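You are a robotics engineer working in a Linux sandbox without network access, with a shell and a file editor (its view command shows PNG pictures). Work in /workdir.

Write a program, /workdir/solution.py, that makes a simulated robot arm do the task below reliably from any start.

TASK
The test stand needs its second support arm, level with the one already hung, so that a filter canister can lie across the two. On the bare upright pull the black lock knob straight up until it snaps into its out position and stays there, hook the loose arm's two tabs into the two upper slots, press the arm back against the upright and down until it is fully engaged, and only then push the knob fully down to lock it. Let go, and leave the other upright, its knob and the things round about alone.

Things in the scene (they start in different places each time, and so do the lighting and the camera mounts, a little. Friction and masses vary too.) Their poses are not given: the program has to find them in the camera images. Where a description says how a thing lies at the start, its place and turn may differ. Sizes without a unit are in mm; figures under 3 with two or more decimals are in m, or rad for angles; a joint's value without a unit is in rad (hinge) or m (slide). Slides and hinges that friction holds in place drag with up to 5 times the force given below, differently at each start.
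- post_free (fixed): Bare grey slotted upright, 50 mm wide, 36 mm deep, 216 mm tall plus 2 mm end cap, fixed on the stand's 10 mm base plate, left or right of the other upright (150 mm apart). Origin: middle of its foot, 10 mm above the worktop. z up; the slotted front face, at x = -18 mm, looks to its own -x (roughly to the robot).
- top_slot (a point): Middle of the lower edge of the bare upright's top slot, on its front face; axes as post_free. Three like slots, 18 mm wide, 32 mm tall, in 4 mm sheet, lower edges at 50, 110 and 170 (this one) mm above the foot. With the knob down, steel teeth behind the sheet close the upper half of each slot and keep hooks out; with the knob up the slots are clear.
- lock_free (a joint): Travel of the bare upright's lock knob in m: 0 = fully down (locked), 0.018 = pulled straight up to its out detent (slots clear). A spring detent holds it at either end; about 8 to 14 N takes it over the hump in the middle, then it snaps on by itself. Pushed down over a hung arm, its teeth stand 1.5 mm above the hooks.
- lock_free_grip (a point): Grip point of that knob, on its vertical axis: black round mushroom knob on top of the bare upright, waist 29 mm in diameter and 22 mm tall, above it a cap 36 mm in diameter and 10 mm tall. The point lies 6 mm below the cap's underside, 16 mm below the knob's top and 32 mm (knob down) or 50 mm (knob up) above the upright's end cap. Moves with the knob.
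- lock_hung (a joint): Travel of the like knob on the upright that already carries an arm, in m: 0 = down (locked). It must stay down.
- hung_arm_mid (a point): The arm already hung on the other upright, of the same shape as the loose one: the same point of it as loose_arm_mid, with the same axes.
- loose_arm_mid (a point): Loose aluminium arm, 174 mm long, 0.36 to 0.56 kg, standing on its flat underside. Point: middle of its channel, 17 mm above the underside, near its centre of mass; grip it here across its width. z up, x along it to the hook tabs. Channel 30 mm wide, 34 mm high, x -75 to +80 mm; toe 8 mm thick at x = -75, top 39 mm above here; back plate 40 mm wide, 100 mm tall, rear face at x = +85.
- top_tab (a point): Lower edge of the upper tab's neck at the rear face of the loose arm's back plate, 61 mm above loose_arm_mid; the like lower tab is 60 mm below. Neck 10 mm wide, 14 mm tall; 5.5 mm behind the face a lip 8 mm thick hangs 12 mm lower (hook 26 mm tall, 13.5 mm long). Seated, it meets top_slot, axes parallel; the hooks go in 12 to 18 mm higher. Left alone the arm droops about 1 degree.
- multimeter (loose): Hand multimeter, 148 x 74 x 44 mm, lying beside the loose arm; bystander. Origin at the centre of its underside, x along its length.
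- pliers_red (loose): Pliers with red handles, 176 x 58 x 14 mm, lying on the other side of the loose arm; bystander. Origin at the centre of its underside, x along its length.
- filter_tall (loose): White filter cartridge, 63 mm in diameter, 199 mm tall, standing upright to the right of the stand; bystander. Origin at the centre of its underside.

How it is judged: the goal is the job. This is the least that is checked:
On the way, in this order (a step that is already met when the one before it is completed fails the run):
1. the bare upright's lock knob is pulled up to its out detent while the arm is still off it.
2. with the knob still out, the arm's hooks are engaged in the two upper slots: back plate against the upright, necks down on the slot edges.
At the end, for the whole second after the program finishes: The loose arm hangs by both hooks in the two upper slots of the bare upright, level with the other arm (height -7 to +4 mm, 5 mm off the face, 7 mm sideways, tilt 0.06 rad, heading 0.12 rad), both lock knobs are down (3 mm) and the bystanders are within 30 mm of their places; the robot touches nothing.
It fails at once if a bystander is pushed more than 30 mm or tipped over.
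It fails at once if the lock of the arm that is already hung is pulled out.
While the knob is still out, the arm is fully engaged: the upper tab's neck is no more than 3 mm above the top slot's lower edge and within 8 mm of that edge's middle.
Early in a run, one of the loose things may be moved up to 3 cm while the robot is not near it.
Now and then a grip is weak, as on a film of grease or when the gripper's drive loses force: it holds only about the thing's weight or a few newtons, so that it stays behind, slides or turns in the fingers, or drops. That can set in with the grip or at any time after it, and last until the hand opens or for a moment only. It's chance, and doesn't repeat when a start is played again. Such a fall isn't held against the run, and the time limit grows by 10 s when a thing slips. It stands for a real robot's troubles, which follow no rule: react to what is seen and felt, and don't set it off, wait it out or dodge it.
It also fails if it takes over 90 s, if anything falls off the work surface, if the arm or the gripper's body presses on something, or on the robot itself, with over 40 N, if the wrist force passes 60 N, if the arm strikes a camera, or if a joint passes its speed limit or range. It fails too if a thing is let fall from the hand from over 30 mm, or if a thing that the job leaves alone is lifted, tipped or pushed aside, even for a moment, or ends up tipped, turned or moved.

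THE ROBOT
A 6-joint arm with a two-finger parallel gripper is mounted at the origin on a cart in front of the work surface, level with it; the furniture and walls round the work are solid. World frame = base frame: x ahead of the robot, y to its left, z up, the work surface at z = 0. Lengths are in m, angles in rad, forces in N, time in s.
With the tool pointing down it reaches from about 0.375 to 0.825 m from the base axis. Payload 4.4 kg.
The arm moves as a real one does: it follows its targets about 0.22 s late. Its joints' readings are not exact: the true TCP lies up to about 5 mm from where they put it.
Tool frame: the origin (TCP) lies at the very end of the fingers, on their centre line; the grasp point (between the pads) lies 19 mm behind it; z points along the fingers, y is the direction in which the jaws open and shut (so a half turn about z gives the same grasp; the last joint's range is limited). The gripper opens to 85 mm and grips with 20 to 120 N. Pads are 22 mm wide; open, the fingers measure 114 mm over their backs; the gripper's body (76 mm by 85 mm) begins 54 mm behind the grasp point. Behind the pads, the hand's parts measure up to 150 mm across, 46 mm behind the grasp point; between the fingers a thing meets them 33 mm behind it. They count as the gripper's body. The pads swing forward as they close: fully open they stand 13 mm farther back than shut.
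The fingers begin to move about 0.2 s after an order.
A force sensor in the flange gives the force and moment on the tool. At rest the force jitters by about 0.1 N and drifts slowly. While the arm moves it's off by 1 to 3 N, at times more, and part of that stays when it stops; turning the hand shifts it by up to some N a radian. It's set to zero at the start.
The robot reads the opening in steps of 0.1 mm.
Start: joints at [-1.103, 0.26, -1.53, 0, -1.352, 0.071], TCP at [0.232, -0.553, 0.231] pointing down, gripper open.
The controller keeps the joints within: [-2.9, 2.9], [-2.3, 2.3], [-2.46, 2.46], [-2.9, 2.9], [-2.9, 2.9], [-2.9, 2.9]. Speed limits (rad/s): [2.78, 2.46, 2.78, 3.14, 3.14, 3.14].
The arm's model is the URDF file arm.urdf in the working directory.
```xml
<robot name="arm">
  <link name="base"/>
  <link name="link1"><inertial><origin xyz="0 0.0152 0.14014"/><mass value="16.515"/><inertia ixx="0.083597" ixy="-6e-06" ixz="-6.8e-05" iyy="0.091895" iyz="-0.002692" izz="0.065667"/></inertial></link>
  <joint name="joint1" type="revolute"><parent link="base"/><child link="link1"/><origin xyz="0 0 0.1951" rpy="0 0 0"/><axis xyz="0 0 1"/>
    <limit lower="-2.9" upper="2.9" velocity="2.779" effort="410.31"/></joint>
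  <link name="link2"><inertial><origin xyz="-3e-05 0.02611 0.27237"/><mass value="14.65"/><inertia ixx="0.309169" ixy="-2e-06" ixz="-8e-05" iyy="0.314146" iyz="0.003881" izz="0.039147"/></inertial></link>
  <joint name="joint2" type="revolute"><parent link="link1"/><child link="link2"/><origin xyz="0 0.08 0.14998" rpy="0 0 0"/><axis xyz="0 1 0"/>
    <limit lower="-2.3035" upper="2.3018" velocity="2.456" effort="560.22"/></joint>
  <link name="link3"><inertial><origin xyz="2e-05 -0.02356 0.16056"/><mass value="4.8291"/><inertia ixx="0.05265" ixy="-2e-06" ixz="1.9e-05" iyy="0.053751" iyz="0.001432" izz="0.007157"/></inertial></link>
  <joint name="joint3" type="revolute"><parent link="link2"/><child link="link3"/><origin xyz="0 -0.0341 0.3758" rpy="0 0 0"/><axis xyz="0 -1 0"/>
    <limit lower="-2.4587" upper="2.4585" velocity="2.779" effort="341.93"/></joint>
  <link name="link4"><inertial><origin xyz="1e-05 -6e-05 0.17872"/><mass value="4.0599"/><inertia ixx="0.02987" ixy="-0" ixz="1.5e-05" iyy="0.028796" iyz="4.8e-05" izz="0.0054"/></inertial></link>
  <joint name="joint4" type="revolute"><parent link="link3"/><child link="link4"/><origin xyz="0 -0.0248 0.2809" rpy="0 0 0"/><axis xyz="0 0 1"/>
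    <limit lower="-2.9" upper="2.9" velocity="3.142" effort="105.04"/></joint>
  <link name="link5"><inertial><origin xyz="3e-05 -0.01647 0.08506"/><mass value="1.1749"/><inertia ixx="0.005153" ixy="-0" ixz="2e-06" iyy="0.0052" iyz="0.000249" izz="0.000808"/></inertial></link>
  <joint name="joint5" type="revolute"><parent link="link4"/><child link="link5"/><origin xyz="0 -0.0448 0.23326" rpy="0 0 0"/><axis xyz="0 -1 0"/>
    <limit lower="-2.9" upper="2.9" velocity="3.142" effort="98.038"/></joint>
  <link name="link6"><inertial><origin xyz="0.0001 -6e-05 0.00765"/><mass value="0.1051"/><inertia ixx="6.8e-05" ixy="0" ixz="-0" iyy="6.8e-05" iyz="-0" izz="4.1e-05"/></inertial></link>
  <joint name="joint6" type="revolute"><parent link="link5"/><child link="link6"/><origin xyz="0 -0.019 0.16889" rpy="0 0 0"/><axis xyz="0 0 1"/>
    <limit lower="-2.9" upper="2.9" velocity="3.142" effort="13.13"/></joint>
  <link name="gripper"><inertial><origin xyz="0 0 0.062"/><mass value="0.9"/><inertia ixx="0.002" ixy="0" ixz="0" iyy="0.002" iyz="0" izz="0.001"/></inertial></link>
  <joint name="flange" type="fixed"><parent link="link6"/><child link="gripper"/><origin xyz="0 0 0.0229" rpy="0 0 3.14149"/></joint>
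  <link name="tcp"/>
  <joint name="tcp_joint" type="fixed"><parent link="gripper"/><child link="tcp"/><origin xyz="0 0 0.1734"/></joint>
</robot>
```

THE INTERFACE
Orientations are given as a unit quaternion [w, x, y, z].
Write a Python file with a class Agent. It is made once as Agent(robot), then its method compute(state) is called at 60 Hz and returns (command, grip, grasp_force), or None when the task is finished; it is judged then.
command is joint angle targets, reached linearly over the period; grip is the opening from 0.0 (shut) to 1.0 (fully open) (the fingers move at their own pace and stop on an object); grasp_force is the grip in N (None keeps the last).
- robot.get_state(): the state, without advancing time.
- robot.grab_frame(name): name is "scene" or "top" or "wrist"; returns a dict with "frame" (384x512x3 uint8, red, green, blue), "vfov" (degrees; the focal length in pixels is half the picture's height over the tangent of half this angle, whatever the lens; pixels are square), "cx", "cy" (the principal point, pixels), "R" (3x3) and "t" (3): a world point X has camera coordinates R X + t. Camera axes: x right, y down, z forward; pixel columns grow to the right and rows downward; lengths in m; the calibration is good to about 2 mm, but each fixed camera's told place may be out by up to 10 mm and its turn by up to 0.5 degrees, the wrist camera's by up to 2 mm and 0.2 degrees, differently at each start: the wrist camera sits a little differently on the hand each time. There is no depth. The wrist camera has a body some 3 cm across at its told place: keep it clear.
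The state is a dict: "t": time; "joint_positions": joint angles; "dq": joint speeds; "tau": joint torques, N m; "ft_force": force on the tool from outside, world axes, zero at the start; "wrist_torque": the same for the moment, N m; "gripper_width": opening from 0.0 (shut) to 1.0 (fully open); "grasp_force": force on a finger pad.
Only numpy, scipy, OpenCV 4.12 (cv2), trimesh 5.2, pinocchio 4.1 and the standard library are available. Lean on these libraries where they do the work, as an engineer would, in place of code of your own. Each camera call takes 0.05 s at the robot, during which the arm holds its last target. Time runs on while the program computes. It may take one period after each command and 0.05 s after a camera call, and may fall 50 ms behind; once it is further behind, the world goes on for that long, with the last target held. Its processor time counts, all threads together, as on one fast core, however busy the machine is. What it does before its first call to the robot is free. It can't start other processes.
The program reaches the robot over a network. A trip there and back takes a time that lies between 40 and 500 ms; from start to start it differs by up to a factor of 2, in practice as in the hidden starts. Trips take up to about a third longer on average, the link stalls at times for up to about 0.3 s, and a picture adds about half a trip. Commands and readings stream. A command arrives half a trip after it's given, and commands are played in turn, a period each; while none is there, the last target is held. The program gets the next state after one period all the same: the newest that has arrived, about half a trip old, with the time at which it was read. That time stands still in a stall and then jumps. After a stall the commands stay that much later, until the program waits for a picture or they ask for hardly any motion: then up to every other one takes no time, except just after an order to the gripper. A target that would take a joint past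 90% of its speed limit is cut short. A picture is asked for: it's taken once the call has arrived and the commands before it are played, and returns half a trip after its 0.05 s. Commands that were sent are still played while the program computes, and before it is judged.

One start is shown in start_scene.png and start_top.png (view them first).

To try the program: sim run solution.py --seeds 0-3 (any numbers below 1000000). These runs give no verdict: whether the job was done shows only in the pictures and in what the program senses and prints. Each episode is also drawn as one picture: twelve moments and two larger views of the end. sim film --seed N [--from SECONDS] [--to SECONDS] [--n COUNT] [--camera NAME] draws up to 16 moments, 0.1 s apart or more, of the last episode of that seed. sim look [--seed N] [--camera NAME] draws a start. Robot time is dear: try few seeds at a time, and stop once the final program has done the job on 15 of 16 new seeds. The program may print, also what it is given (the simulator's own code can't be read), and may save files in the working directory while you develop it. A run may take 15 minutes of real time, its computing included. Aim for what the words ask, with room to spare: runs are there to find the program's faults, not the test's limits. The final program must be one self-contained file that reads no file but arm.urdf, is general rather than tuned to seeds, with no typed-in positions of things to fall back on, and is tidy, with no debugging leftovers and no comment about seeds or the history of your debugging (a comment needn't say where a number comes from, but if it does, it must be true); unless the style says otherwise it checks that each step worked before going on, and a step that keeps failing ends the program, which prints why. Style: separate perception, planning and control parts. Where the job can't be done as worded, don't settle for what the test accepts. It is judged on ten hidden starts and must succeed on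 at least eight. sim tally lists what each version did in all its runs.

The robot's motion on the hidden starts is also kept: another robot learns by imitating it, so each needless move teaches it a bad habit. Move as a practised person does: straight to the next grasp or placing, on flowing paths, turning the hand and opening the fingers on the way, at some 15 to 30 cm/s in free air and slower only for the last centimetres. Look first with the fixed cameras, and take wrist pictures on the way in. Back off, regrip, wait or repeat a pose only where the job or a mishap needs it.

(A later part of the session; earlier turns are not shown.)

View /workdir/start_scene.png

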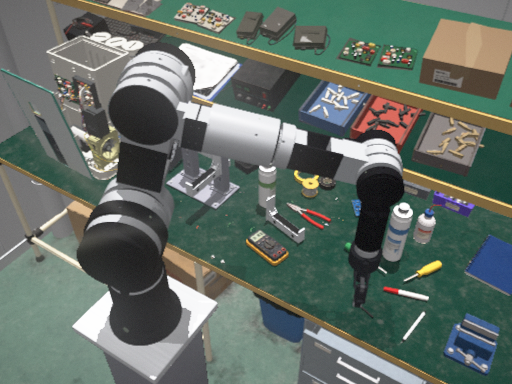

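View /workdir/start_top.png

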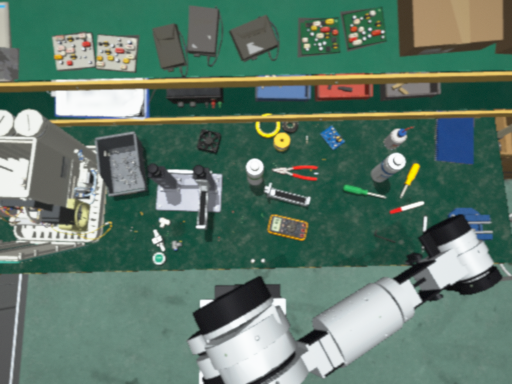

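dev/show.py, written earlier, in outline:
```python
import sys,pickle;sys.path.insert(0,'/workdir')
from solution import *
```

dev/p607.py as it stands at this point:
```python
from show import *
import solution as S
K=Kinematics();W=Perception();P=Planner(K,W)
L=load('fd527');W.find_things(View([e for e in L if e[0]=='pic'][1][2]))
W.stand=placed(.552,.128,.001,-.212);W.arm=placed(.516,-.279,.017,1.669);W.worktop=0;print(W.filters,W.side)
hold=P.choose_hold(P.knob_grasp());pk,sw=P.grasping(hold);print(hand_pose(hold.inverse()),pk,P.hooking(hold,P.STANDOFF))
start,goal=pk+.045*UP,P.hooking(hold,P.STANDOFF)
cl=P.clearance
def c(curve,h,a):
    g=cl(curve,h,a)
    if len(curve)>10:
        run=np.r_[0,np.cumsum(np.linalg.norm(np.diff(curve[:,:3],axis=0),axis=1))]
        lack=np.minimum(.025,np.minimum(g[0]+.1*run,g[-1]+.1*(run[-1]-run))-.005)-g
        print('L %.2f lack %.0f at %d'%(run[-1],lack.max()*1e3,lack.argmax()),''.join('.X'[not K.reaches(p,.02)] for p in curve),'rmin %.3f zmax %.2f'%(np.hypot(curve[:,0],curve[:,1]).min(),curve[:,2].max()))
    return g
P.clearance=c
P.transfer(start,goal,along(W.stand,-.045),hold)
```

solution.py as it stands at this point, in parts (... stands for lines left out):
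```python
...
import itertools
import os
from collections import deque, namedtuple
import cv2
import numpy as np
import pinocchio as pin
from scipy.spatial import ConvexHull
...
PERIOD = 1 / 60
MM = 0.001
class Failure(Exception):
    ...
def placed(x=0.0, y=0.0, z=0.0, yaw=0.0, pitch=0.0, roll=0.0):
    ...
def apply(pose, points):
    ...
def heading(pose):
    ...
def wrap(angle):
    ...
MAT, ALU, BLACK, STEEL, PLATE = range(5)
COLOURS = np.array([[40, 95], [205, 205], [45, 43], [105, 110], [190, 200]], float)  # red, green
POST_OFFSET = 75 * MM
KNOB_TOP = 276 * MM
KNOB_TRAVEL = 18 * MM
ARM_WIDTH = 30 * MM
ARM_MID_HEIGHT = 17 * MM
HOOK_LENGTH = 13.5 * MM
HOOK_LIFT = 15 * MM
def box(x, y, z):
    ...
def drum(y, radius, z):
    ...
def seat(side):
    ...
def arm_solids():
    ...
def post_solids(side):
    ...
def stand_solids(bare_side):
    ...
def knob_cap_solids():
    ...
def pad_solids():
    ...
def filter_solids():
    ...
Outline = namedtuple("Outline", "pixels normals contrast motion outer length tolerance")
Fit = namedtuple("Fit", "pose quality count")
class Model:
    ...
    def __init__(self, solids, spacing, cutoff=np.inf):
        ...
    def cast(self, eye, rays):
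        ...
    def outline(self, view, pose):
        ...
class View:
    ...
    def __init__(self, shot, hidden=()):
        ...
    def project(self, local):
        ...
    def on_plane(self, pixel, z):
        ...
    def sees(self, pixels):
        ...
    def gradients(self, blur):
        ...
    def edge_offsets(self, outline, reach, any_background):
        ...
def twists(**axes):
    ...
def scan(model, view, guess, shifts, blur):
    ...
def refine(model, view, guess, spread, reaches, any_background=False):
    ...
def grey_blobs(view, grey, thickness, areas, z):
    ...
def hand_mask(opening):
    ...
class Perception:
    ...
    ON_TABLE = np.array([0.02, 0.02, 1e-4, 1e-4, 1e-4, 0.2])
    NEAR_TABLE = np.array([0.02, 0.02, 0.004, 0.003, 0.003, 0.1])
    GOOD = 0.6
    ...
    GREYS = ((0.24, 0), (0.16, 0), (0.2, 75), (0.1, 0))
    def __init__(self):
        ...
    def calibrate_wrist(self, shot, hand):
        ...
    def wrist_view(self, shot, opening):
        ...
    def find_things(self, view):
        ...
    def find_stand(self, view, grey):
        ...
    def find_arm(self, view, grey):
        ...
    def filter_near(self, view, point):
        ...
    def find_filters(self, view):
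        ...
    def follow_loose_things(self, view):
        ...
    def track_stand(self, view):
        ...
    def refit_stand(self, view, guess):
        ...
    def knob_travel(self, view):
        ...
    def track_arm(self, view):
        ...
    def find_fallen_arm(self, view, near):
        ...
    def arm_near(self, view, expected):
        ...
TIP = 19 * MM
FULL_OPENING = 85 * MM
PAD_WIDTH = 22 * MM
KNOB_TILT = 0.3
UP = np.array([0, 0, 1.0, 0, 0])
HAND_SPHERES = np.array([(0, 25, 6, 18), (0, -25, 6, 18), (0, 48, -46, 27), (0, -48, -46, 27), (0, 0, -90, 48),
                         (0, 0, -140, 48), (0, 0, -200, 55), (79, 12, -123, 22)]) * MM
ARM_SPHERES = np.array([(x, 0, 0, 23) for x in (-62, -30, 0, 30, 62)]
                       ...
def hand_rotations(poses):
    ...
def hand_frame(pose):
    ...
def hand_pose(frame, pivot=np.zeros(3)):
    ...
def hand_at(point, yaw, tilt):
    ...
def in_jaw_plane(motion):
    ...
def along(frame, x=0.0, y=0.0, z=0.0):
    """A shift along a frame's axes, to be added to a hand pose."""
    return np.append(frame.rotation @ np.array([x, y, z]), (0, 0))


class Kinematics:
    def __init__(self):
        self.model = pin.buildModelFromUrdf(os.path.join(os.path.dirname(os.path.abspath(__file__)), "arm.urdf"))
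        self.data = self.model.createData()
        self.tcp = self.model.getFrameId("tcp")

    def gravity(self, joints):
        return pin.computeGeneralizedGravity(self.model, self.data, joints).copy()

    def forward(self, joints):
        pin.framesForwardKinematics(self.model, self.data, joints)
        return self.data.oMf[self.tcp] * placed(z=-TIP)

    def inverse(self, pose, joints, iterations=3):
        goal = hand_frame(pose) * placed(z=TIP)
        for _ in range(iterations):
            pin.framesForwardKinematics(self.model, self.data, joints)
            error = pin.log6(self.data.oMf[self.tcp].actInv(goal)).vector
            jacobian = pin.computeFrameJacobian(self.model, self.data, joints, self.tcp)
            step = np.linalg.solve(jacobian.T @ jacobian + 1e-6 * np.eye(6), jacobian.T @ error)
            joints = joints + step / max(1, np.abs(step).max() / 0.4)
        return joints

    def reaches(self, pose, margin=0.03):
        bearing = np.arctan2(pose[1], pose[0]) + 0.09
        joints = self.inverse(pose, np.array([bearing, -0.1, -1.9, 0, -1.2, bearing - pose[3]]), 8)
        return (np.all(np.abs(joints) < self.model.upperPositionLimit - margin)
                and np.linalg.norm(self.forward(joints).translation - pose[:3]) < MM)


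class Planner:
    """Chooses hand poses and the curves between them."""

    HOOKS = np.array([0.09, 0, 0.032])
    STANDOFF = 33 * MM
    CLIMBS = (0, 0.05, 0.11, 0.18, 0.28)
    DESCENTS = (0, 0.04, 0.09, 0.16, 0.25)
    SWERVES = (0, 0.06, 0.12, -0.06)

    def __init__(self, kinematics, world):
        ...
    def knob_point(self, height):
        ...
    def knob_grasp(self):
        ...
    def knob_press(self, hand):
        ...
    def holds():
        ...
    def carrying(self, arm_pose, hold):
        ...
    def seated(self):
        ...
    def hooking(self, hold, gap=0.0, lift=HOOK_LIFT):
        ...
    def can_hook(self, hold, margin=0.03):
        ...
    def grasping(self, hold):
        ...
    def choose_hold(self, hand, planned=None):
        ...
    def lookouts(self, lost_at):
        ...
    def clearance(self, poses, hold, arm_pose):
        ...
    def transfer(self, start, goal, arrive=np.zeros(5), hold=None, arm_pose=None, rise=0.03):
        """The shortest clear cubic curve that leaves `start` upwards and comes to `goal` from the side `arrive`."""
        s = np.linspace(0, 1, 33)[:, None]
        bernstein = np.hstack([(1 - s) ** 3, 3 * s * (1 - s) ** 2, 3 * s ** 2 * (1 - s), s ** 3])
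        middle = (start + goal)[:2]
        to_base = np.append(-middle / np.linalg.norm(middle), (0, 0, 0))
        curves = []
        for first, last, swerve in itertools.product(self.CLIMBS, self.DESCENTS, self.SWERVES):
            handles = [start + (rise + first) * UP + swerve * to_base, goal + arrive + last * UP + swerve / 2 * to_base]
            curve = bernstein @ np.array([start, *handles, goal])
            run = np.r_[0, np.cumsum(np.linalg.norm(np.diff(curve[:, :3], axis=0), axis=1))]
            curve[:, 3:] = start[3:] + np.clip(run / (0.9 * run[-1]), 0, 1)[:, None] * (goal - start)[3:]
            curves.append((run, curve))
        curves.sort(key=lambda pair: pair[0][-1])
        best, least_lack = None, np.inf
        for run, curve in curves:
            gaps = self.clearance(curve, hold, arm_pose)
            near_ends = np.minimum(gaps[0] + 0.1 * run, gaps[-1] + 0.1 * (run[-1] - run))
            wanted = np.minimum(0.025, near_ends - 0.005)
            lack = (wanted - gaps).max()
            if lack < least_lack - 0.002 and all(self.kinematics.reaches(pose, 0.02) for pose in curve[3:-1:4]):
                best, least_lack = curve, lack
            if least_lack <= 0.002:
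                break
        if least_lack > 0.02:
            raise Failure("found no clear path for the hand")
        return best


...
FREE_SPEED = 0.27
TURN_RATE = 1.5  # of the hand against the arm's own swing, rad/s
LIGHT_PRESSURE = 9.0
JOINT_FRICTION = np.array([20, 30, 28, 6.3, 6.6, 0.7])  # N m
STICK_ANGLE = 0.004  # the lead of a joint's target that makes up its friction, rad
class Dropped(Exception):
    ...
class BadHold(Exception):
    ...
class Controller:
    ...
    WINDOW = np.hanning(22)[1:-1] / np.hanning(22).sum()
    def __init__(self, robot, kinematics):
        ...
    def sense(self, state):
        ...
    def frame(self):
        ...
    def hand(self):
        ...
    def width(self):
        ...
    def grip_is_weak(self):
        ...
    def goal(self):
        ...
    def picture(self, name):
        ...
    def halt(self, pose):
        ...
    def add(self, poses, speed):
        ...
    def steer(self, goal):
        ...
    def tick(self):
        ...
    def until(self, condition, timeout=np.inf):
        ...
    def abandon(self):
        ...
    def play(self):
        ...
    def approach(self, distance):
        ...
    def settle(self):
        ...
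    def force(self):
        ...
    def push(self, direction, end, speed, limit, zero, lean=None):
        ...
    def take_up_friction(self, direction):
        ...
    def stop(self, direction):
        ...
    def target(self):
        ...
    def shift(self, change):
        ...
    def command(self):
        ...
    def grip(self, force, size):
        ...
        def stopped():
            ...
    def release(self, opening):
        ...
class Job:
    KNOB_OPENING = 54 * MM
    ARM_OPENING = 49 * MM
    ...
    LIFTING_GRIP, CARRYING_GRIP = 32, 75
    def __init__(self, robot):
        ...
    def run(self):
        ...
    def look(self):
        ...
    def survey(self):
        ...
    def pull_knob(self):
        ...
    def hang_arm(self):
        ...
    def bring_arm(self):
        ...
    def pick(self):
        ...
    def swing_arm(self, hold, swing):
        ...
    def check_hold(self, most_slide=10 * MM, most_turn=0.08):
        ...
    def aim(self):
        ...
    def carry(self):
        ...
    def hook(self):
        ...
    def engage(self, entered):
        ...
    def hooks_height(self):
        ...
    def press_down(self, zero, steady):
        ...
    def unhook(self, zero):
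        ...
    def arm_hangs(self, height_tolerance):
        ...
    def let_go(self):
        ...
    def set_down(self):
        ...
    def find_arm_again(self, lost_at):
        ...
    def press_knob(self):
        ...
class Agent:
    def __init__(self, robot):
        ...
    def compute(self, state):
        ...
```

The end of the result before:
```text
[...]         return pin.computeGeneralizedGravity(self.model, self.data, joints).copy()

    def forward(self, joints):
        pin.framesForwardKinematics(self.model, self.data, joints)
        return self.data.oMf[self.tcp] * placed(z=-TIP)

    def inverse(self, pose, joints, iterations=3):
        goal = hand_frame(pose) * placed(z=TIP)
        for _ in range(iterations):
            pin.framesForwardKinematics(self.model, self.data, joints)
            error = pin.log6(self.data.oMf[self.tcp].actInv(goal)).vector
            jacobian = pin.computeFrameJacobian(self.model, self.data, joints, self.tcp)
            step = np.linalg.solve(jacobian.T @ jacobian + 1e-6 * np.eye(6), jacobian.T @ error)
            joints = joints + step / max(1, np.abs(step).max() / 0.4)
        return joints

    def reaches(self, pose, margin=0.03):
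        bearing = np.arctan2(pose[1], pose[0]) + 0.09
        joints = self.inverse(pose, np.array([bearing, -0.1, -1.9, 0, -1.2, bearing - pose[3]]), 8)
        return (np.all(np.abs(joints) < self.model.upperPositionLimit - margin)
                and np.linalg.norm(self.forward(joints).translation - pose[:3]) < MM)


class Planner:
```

```bash
cd /workdir && cat > dev/stress.py <<'E'
from show import *
import glob,time,os
from multiprocessing import Pool
K=Kinematics();W=Perception();P=Planner(K,W)
if not os.path.exists('/workdir/data/layouts.pkl'):
    Ls=[]
    for f in sorted(glob.glob('/workdir/data/start*')):
        if W.find_things(View(pickle.load(open(f,'rb'))['top'])): Ls.append((W.stand.homogeneous,W.side,W.arm.homogeneous,list(W.filters)))
    pickle.dump(Ls,open('/workdir/data/layouts.pkl','wb'))
Ls=pickle.load(open('/workdir/data/layouts.pkl','rb'))
def one(k):
    r=np.random.default_rng(k)
    while 1:
        a,b=Ls[r.integers(len(Ls))],Ls[r.integers(len(Ls))]
        W.stand,W.side=pin.SE3(a[0]),r.choice([-1,1]);W.arm=pin.SE3(b[2])*placed(yaw=r.uniform(-3.14,3.14));W.filters=[f+r.uniform(-.02,.02,2) for f in a[3]]
        ok=all(np.linalg.norm(np.maximum(np.abs(apply(W.arm.inverse(),np.append(f,.017))[:2]-(.012,0))-(.087,.02),0))>.06 for f in W.filters)
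        if ok and np.linalg.norm((W.arm.translation-W.stand.translation)[:2])>.27: break
    st='hold'
    try:
        g=P.knob_grasp()+.048*UP;hold=P.choose_hold(g);pk,sw=P.grasping(hold);out=[]
        for st,args in(('in',(g,pk+.05*UP,.08*UP,None,W.arm)),('carry',(pk+.045*UP,P.hooking(hold,P.STANDOFF),along(W.stand,-.045),hold,None))):
            t=time.process_time();c=P.transfer(*args);t=time.process_time()-t
            gaps=P.clearance(c,args[3],args[4]);run=np.r_[0,np.cumsum(np.linalg.norm(np.diff(c[:,:3],axis=0),axis=1))]
            lack=(np.minimum(.025,np.minimum(gaps[0]+.1*run,gaps[-1]+.1*(run[-1]-run))-.005)-gaps).max()
            out+=[lack,run[-1]/np.linalg.norm((c[-1]-c[0])[:3]),t,gaps.min()]
        return out
    except Failure as e: return st
if __name__=='__main__':
    R=Pool(8).map(one,range(1200));from collections import Counter
    print(Counter(r for r in R if isinstance(r,str)));A=np.array([r for r in R if not isinstance(r,str)])
    print('lack>5mm',(A[:,[0,4]]>.005).sum(0),'gap<0',(A[:,[3,7]]<0).sum(0));print(np.percentile(A,[50,90,99,100],axis=0))
E
cd dev; OMP_NUM_THREADS=1 python stress.py; cd ..; python - <<'E'
s=open('solution.py').read()
def rep(a,b):
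    global s
    assert s.count(a)==1,a
    s=s.replace(a,b)
rep('''    CLIMBS = (0, 0.05, 0.11, 0.18, 0.28)
    DESCENTS = (0, 0.04, 0.09, 0.16, 0.25)
    SWERVES = (0, 0.06, 0.12, -0.06)
''','''    CLIMBS = (0, 0.05, 0.11, 0.18, 0.28, 0.45)
    DESCENTS = (0, 0.04, 0.09, 0.16, 0.25)
    SWERVES = ((0, 0), (0.06, 0.03), (0.12, 0.06), (-0.06, -0.03), (0.2, 0.02))  # to the base: leaving, arriving
''')
rep('''        for first, last, swerve in itertools.product(self.CLIMBS, self.DESCENTS, self.SWERVES):
            handles = [start + (rise + first) * UP + swerve * to_base, goal + arrive + last * UP + swerve / 2 * to_base]
''','''        for climb, descent, (early, late) in itertools.product(self.CLIMBS, self.DESCENTS, self.SWERVES):
            handles = [start + max(rise + climb, 0.4 * early) * UP + early * to_base,
                       goal + arrive + descent * UP + late * to_base]
''')
open('solution.py','w').write(s)
E
cd dev;  OMP_NUM_THREADS=1 python stress.py; python p607.py | tail -2
```

```text
Counter({'carry': 4})
lack>5mm [0 5] gap<0 [8 8]
[[-0.001  1.068  0.024  0.005 -0.005  1.166  0.062  0.01 ]
 [ 0.001  1.107  0.039  0.005  0.001  1.275  0.092  0.01 ]
 [ 0.002  1.169  0.07   0.005  0.002  1.42   0.115  0.01 ]
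 [ 0.002  1.341  0.127  0.005  0.017  1.697  0.139  0.01 ]]
Counter({'carry': 1})
lack>5mm [0 3] gap<0 [8 8]
[[-0.001  1.068  0.025  0.005 -0.005  1.166  0.052  0.01 ]
 [ 0.001  1.112  0.04   0.005  0.001  1.274  0.094  0.01 ]
 [ 0.002  1.178  0.061  0.005  0.002  1.38   0.121  0.01 ]
 [ 0.002  1.811  0.145  0.005  0.01   1.648  0.216  0.01 ]]
L 0.68 lack 6 at 7 ................................. rmin 0.380 zmax 0.25
L 0.68 lack 1 at 7 ................................. rmin 0.380 zmax 0.26
```

```bash
cd /workdir && awk 'length>120' solution.py; cp solution.py dev/v6.py; sim run solution.py --seeds 607,700-707
```

```text
seed 607: ran (27.94 s, 0.38 s of it while the program computed)
  peaks (forces smoothed over 0.04 s; joint_speed as a share of its limit): {'wrist_N': 30.05, 'joint_speed': 0.66}
  printed:
    The knob is 18 mm out.
    Pressed the arm down to -1.0 mm from its seat; a stop was felt.
    Pushed the knob to +0.2 mm from fully down; a stop was felt.
    Done: the arm is hung and locked.
seed 700: ran (26.42 s, 0.28 s of it while the program computed)
  peaks (forces smoothed over 0.04 s; joint_speed as a share of its limit): {'wrist_N': 27.95, 'joint_speed': 0.41}
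  printed:
    The knob is 18 mm out.
    Pressed the arm down to -0.4 mm from its seat; a stop was felt.
    Pushed the knob to -0.6 mm from fully down; a stop was felt.
    Done: the arm is hung and locked.
seed 701: ran (28.33 s, 0.29 s of it while the program computed)
  peaks (forces smoothed over 0.04 s; joint_speed as a share of its limit): {'wrist_N': 28.29, 'joint_speed': 0.48}
  printed:
    The knob is 18 mm out.
    Pressed the arm down to -0.2 mm from its seat; a stop was felt.
    Pushed the knob to -0.4 mm from fully down; a stop was felt.
    Done: the arm is hung and locked.
seed 702: ran (27.47 s, 0.26 s of it while the program computed)
  peaks (forces smoothed over 0.04 s; joint_speed as a share of its limit): {'wrist_N': 24.65, 'joint_speed': 0.44}
  printed:
    The knob is 18 mm out.
    The arm has slid 5 mm and turned 0.00 rad in the fingers.
    Pressed the arm down to +1.0 mm from its seat; a stop was felt.
    Pushed the knob to -0.3 mm from fully down; a stop was felt.
    Done: the arm is hung and locked.
seed 703: ran (26.93 s, 0.28 s of it while the program computed)
  peaks (forces smoothed over 0.04 s; joint_speed as a share of its limit): {'wrist_N': 33.52, 'joint_speed': 0.62}
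  printed:
    The knob is 18 mm out.
    Pressed the arm down to -0.7 mm from its seat; a stop was felt.
    Pushed the knob to +2.2 mm from fully down; a stop was felt.
    Done: the arm is hung and locked.
seed 704: ran (26.94 s, 0.3 s of it while the program computed)
  peaks (forces smoothed over 0.04 s; joint_speed as a share of its limit): {'wrist_N': 33.1, 'joint_speed': 0.38}
  printed:
    The knob is 18 mm out.
    Pressed the arm down to -0.5 mm from its seat; a stop was felt.
    Pushed the knob to +0.3 mm from fully down; a stop was felt.
    Done: the arm is hung and locked.
seed 705: ran (25.84 s, 0.43 s of it while the program computed)
  peaks (forces smoothed over 0.04 s; joint_speed as a share of its limit): {'wrist_N': 28.79, 'joint_speed': 0.72}
  printed:
    The knob is 18 mm out.
    Pressed the arm down to -0.7 mm from its seat; a stop was felt.
    Pushed the knob to +0.1 mm from fully down; a stop was felt.
    Done: the arm is hung and locked.
seed 706: ran (25.44 s, 0.27 s of it while the program computed)
  peaks (forces smoothed over 0.04 s; joint_speed as a share of its limit): {'wrist_N': 26.71, 'joint_speed': 0.3}
  printed:
    The knob is 18 mm out.
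    The arm has slid 3 mm and turned 0.00 rad in the fingers.
    Pressed the arm down to -3.6 mm from its seat; a stop was felt.
    Pushed the knob to -0.0 mm from fully down; a stop was felt.
    Done: the arm is hung and locked.
seed 707: ran (27.87 s, 0.37 s of it while the program computed)
  peaks (forces smoothed over 0.04 s; joint_speed as a share of its limit): {'wrist_N': 25.6, 'joint_speed': 0.28}
  printed:
    The knob is 19 mm out.
    Pressed the arm down to +0.0 mm from its seat; a stop was felt.
    Pushed the knob to +0.6 mm from fully down; a stop was felt.
    Done: the arm is hung and locked.
seed 607 drawn, picture: /workdir/pics/film_273_607.png
seed 700 drawn, picture: /workdir/pics/film_273_700.png
seed 701 drawn, picture: /workdir/pics/film_273_701.png
seed 702 drawn, picture: /workdir/pics/film_273_702.png
seed 703 drawn, picture: /workdir/pics/film_273_703.png
seed 704 drawn, picture: /workdir/pics/film_273_704.png
seed 705 drawn, picture: /workdir/pics/film_273_705.png
seed 706 drawn, picture: /workdir/pics/film_273_706.png
seed 707 drawn, picture: /workdir/pics/film_273_707.png
9 run
```

```bash
cd /workdir && sim run solution.py --seeds 708-715
```

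View /workdir/pics/film_273_607.png

View /workdir/pics/film_273_703.png

```text
seed 708: ran (26.12 s, 0.28 s of it while the program computed)
  peaks (forces smoothed over 0.04 s; joint_speed as a share of its limit): {'wrist_N': 34.47, 'joint_speed': 0.23}
  printed:
    The knob is 19 mm out.
    Pressed the arm down to -0.2 mm from its seat; a stop was felt.
    Pushed the knob to +1.2 mm from fully down; a stop was felt.
    Done: the arm is hung and locked.
seed 709: ran (25.68 s, 0.38 s of it while the program computed)
  peaks (forces smoothed over 0.04 s; joint_speed as a share of its limit): {'wrist_N': 31.55, 'joint_speed': 0.62}
  printed:
    The knob is 18 mm out.
    Pressed the arm down to -0.5 mm from its seat; a stop was felt.
    Pushed the knob to +0.3 mm from fully down; a stop was felt.
    Done: the arm is hung and locked.
seed 710: ran (26.11 s, 0.43 s of it while the program computed)
  peaks (forces smoothed over 0.04 s; joint_speed as a share of its limit): {'wrist_N': 29.4, 'joint_speed': 0.24}
  printed:
    The knob is 18 mm out.
    Pressed the arm down to -0.7 mm from its seat; a stop was felt.
    Pushed the knob to +0.5 mm from fully down; a stop was felt.
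    Done: the arm is hung and locked.
seed 711: ran (26.62 s, 0.28 s of it while the program computed)
  peaks (forces smoothed over 0.04 s; joint_speed as a share of its limit): {'wrist_N': 24.37, 'joint_speed': 0.28}
  printed:
    The knob is 18 mm out.
    Pressed the arm down to -1.8 mm from its seat; a stop was felt.
    Pushed the knob to +0.3 mm from fully down; a stop was felt.
    Done: the arm is hung and locked.
seed 712: ran (23.1 s, 0.28 s of it while the program computed)
  peaks (forces smoothed over 0.04 s; joint_speed as a share of its limit): {'wrist_N': 27.85, 'joint_speed': 0.42}
  printed:
    The knob is 18 mm out.
    Pressed the arm down to -0.5 mm from its seat; a stop was felt.
    Pushed the knob to +0.6 mm from fully down; a stop was felt.
    Done: the arm is hung and locked.
seed 713: ran (26.97 s, 0.33 s of it while the program computed)
  peaks (forces smoothed over 0.04 s; joint_speed as a share of its limit): {'wrist_N': 39.62, 'joint_speed': 0.62}
  printed:
    The knob is 18 mm out.
    Pressed the arm down to -1.1 mm from its seat; a stop was felt.
    Pushed the knob to +0.3 mm from fully down; a stop was felt.
    Done: the arm is hung and locked.
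seed 714: ran (27.57 s, 0.43 s of it while the program computed)
  peaks (forces smoothed over 0.04 s; joint_speed as a share of its limit): {'wrist_N': 28.01, 'joint_speed': 0.25}
  printed:
    The knob is 18 mm out.
    Pressed the arm down to -0.3 mm from its seat; a stop was felt.
    Pushed the knob to +0.1 mm from fully down; a stop was felt.
    Done: the arm is hung and locked.
seed 715: ran (28.19 s, 0.39 s of it while the program computed)
  peaks (forces smoothed over 0.04 s; joint_speed as a share of its limit): {'wrist_N': 30.69, 'joint_speed': 0.38}
  printed:
    The knob is 18 mm out.
    Pressed the arm down to +0.1 mm from its seat; a stop was felt.
    Pushed the knob to -0.4 mm from fully down; a stop was felt.
    Done: the arm is hung and locked.
seed 708 drawn, picture: /workdir/pics/film_281_708.png
seed 709 drawn, picture: /workdir/pics/film_281_709.png
seed 710 drawn, picture: /workdir/pics/film_281_710.png
seed 711 drawn, picture: /workdir/pics/film_281_711.png
seed 712 drawn, picture: /workdir/pics/film_281_712.png
seed 713 drawn, picture: /workdir/pics/film_281_713.png
seed 714 drawn, picture: /workdir/pics/film_281_714.png
seed 715 drawn, picture: /workdir/pics/film_281_715.png
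8 run
```

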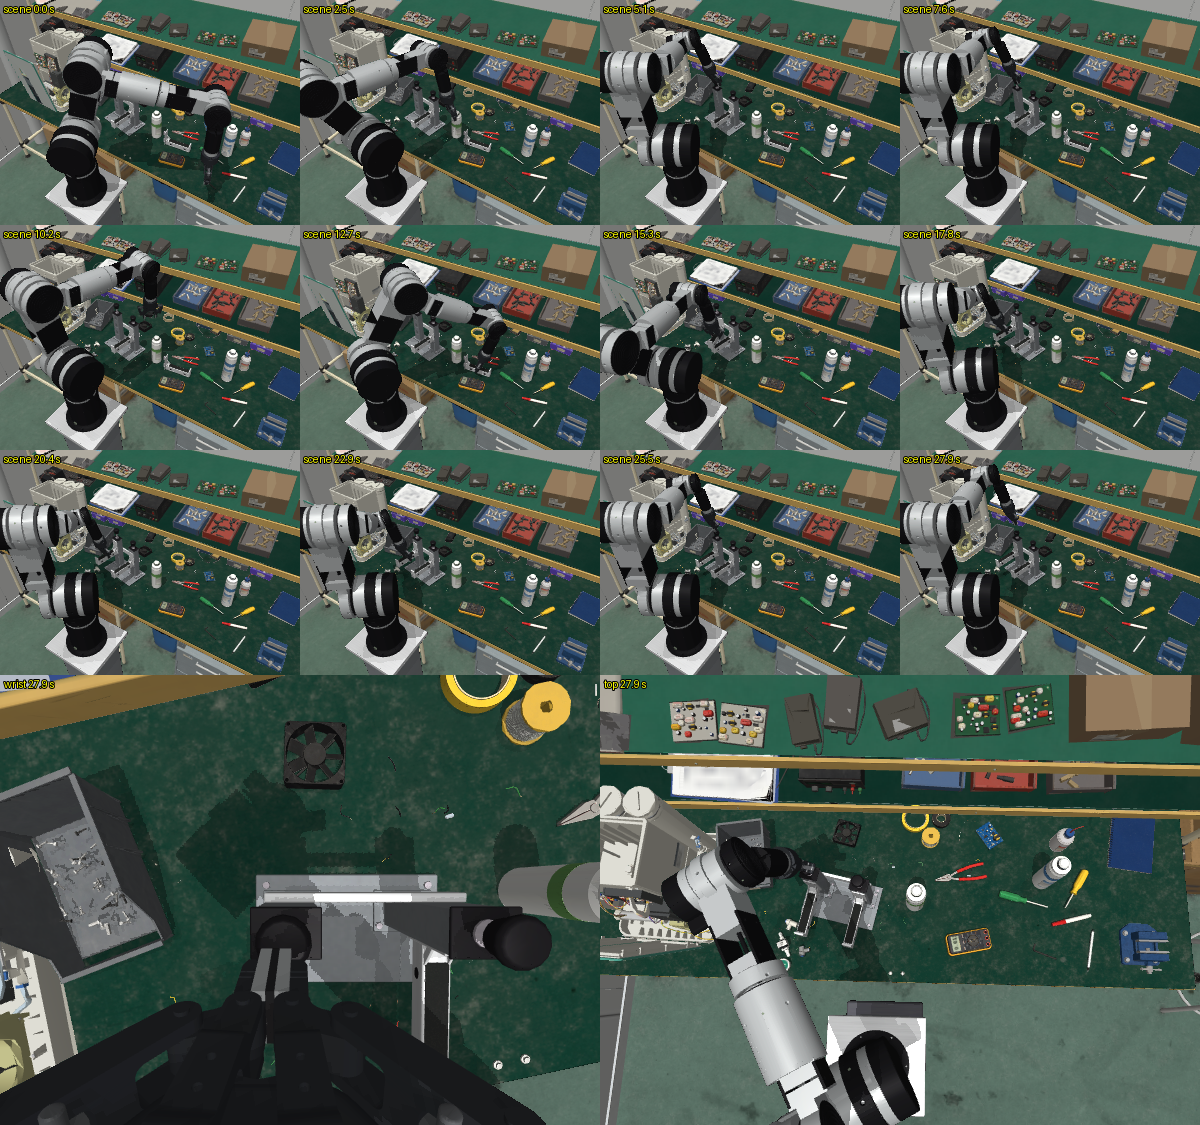

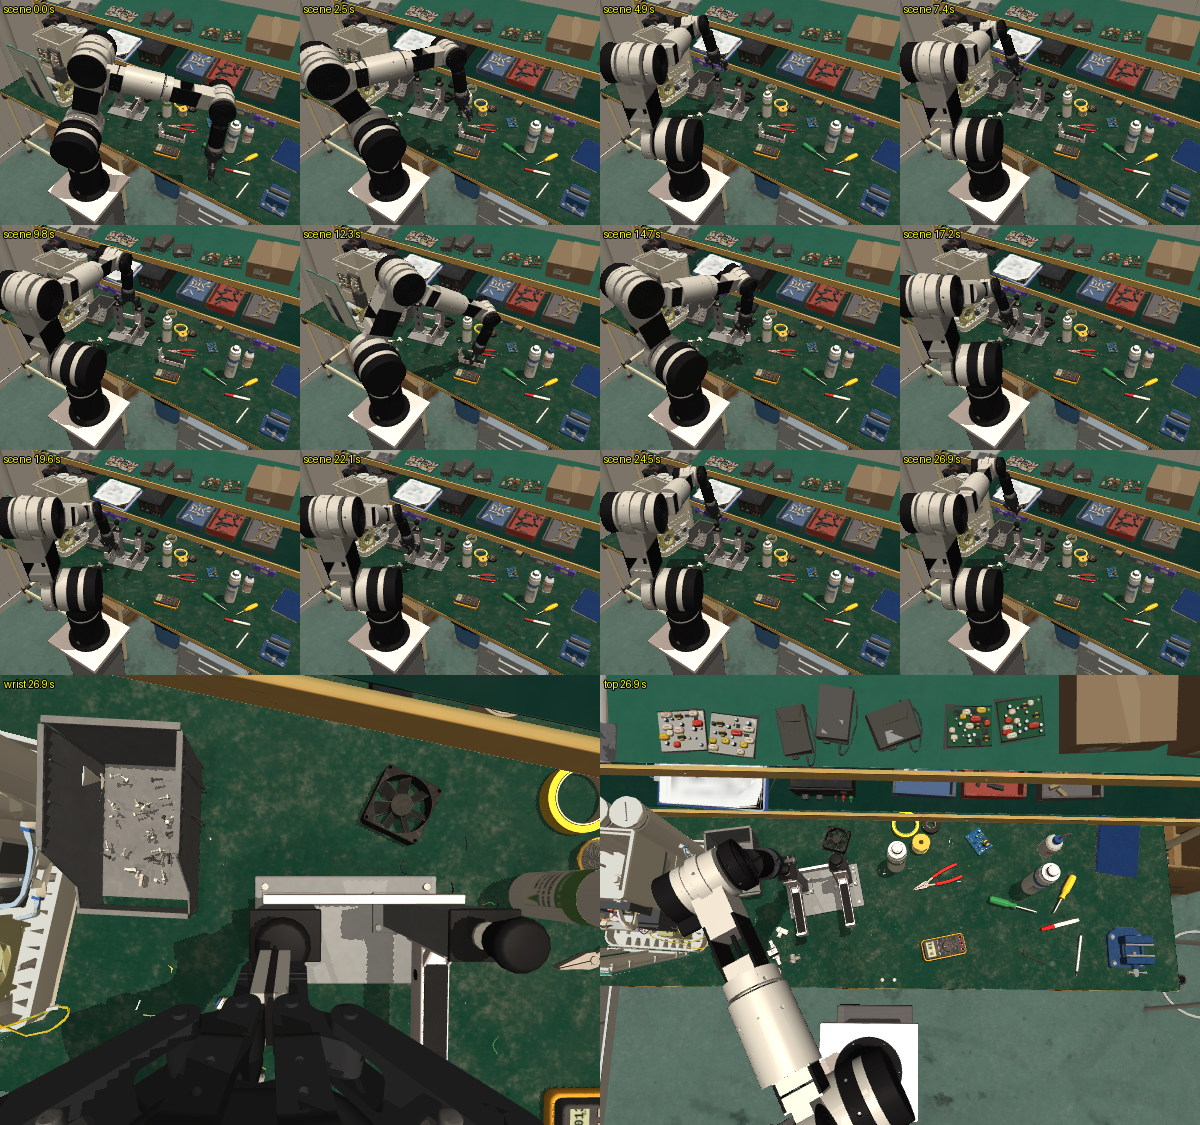

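```bash
cd /workdir && cmp solution.py dev/v6.py && echo same; grep -niE "seed|debug|todo|open\(|pickle" solution.py; sed -n 1,20p solution.py; grep -n "#" solution.py | grep -v -- "-----"; sim tally | tail -25
```

```text
same
"""Hang the loose support arm on the test stand's bare upright and lock it.

Parts: geometry of the things, perception (edge models fitted to camera pictures), planning
(grasp choice and blended, collision-checked paths), control (command stream and guarded moves)
and the job that ties them together.
"""
import itertools
import os
from collections import deque, namedtuple

import cv2
import numpy as np
import pinocchio as pin
from scipy.spatial import ConvexHull

cv2.setNumThreads(1)

PERIOD = 1 / 60
MM = 0.001

43:# Geometry. Solids are given in mm. The stand's frame lies on the worktop midway between the
44:# uprights, x into their front faces; the arm's frame is loose_arm_mid.
48:COLOURS = np.array([[40, 95], [205, 205], [45, 43], [105, 110], [190, 200]], float)  # red, green
118:# Perception
238:        bloom = 0.35 * np.sign(outline.contrast.sum(1)) * np.clip(peak / 100, 0, 1)  # bright faces look larger
321:    # What counts as grey: most saturation, least brightness. Stricter limits shed glare and dark neighbours.
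473:# Planning. A hand pose is [x, y, z, yaw, tilt] of the grasp point: yaw is the direction of the
474:# camera's side of the hand, tilt swings the fingers that way from straight down.
559:    SWERVES = ((0, 0), (0.06, 0.03), (0.12, 0.06), (-0.06, -0.03), (0.2, 0.02))  # to the base: leaving, arriving
690:# Control. Methods that take time are generators of commands, one per period.
694:TURN_RATE = 1.5  # of the hand against the arm's own swing, rad/s
696:JOINT_FRICTION = np.array([20, 30, 28, 6.3, 6.6, 0.7])  # N m
697:STICK_ANGLE = 0.004  # the lead of a joint's target that makes up its friction, rad
884:# The job
890:    # The pads swing forward under load and would press a standing arm on the worktop: tighten only in the air.
936:            # Turning the joints upwards before the fingers touch spares the pull their dead travel.
1019:            world.arm = seen  # it need not lie level
1052:        # A change of light can pass for a small slip, the more so when the camera sees only the toe.
1145:        rise = HOOK_LIFT - self.hooks_height() - 2.5 * MM  # the hand runs on for the rest
versions 1-1: 16 runs
version 2, dev/explore.py: 1 runs, on seeds 0; peak wrist force 4 N, highest fall 0 mm, largest shift of a thing to be left alone 0 mm
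version 3, dev/rec.py: 5 runs, on seeds 0,6; peak wrist force 62 N, highest fall 50 mm, largest shift of a thing to be left alone 0 mm
version 4, dev/rec.py: 39 runs, on seeds 0-7,10,31,46,100,102,107,376,402-403,505,507,509,511,607; peak wrist force 71 N, highest fall 4 mm, largest shift of a thing to be left alone 0 mm
version 5, dev/fault.py: 4 runs, on seeds 1,3,6-7; peak wrist force 50 N, highest fall 121 mm, largest shift of a thing to be left alone 6 mm
version 6, dev/fault.py: 21 runs, on seeds 0-2,4,6,8-9,210,354,373,376,505,509,511; peak wrist force 60 N, highest fall 79 mm, largest shift of a thing to be left alone 0 mm
version 7, solution.py: 8 runs, on seeds 100-107; peak wrist force 37 N, highest fall 0 mm, largest shift of a thing to be left alone 0 mm
version 8, dev/grab.py: 121 runs, on seeds 20-51,100-107,210,300-379; peak wrist force 0 N, highest fall 0 mm, largest shift of a thing to be left alone 0 mm
version 9, solution.py: 17 runs, on seeds 107,200-215; peak wrist force 58 N, highest fall 0 mm, largest shift of a thing to be left alone 0 mm
version 10, solution.py: 8 runs, on seeds 400-407; peak wrist force 66 N, highest fall 0 mm, largest shift of a thing to be left alone 0 mm
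version 11, solution.py: 16 runs, on seeds 500-515; peak wrist force 45 N, highest fall 0 mm, largest shift of a thing to be left alone 0 mm
version 12, solution.py: 8 runs, on seeds 600-607; peak wrist force 43 N, highest fall 0 mm, largest shift of a thing to be left alone 0 mm
version 13, solution.py as it stands: 17 runs, on seeds 607,700-715; peak wrist force 40 N, highest fall 0 mm, largest shift of a thing to be left alone 0 mm
```

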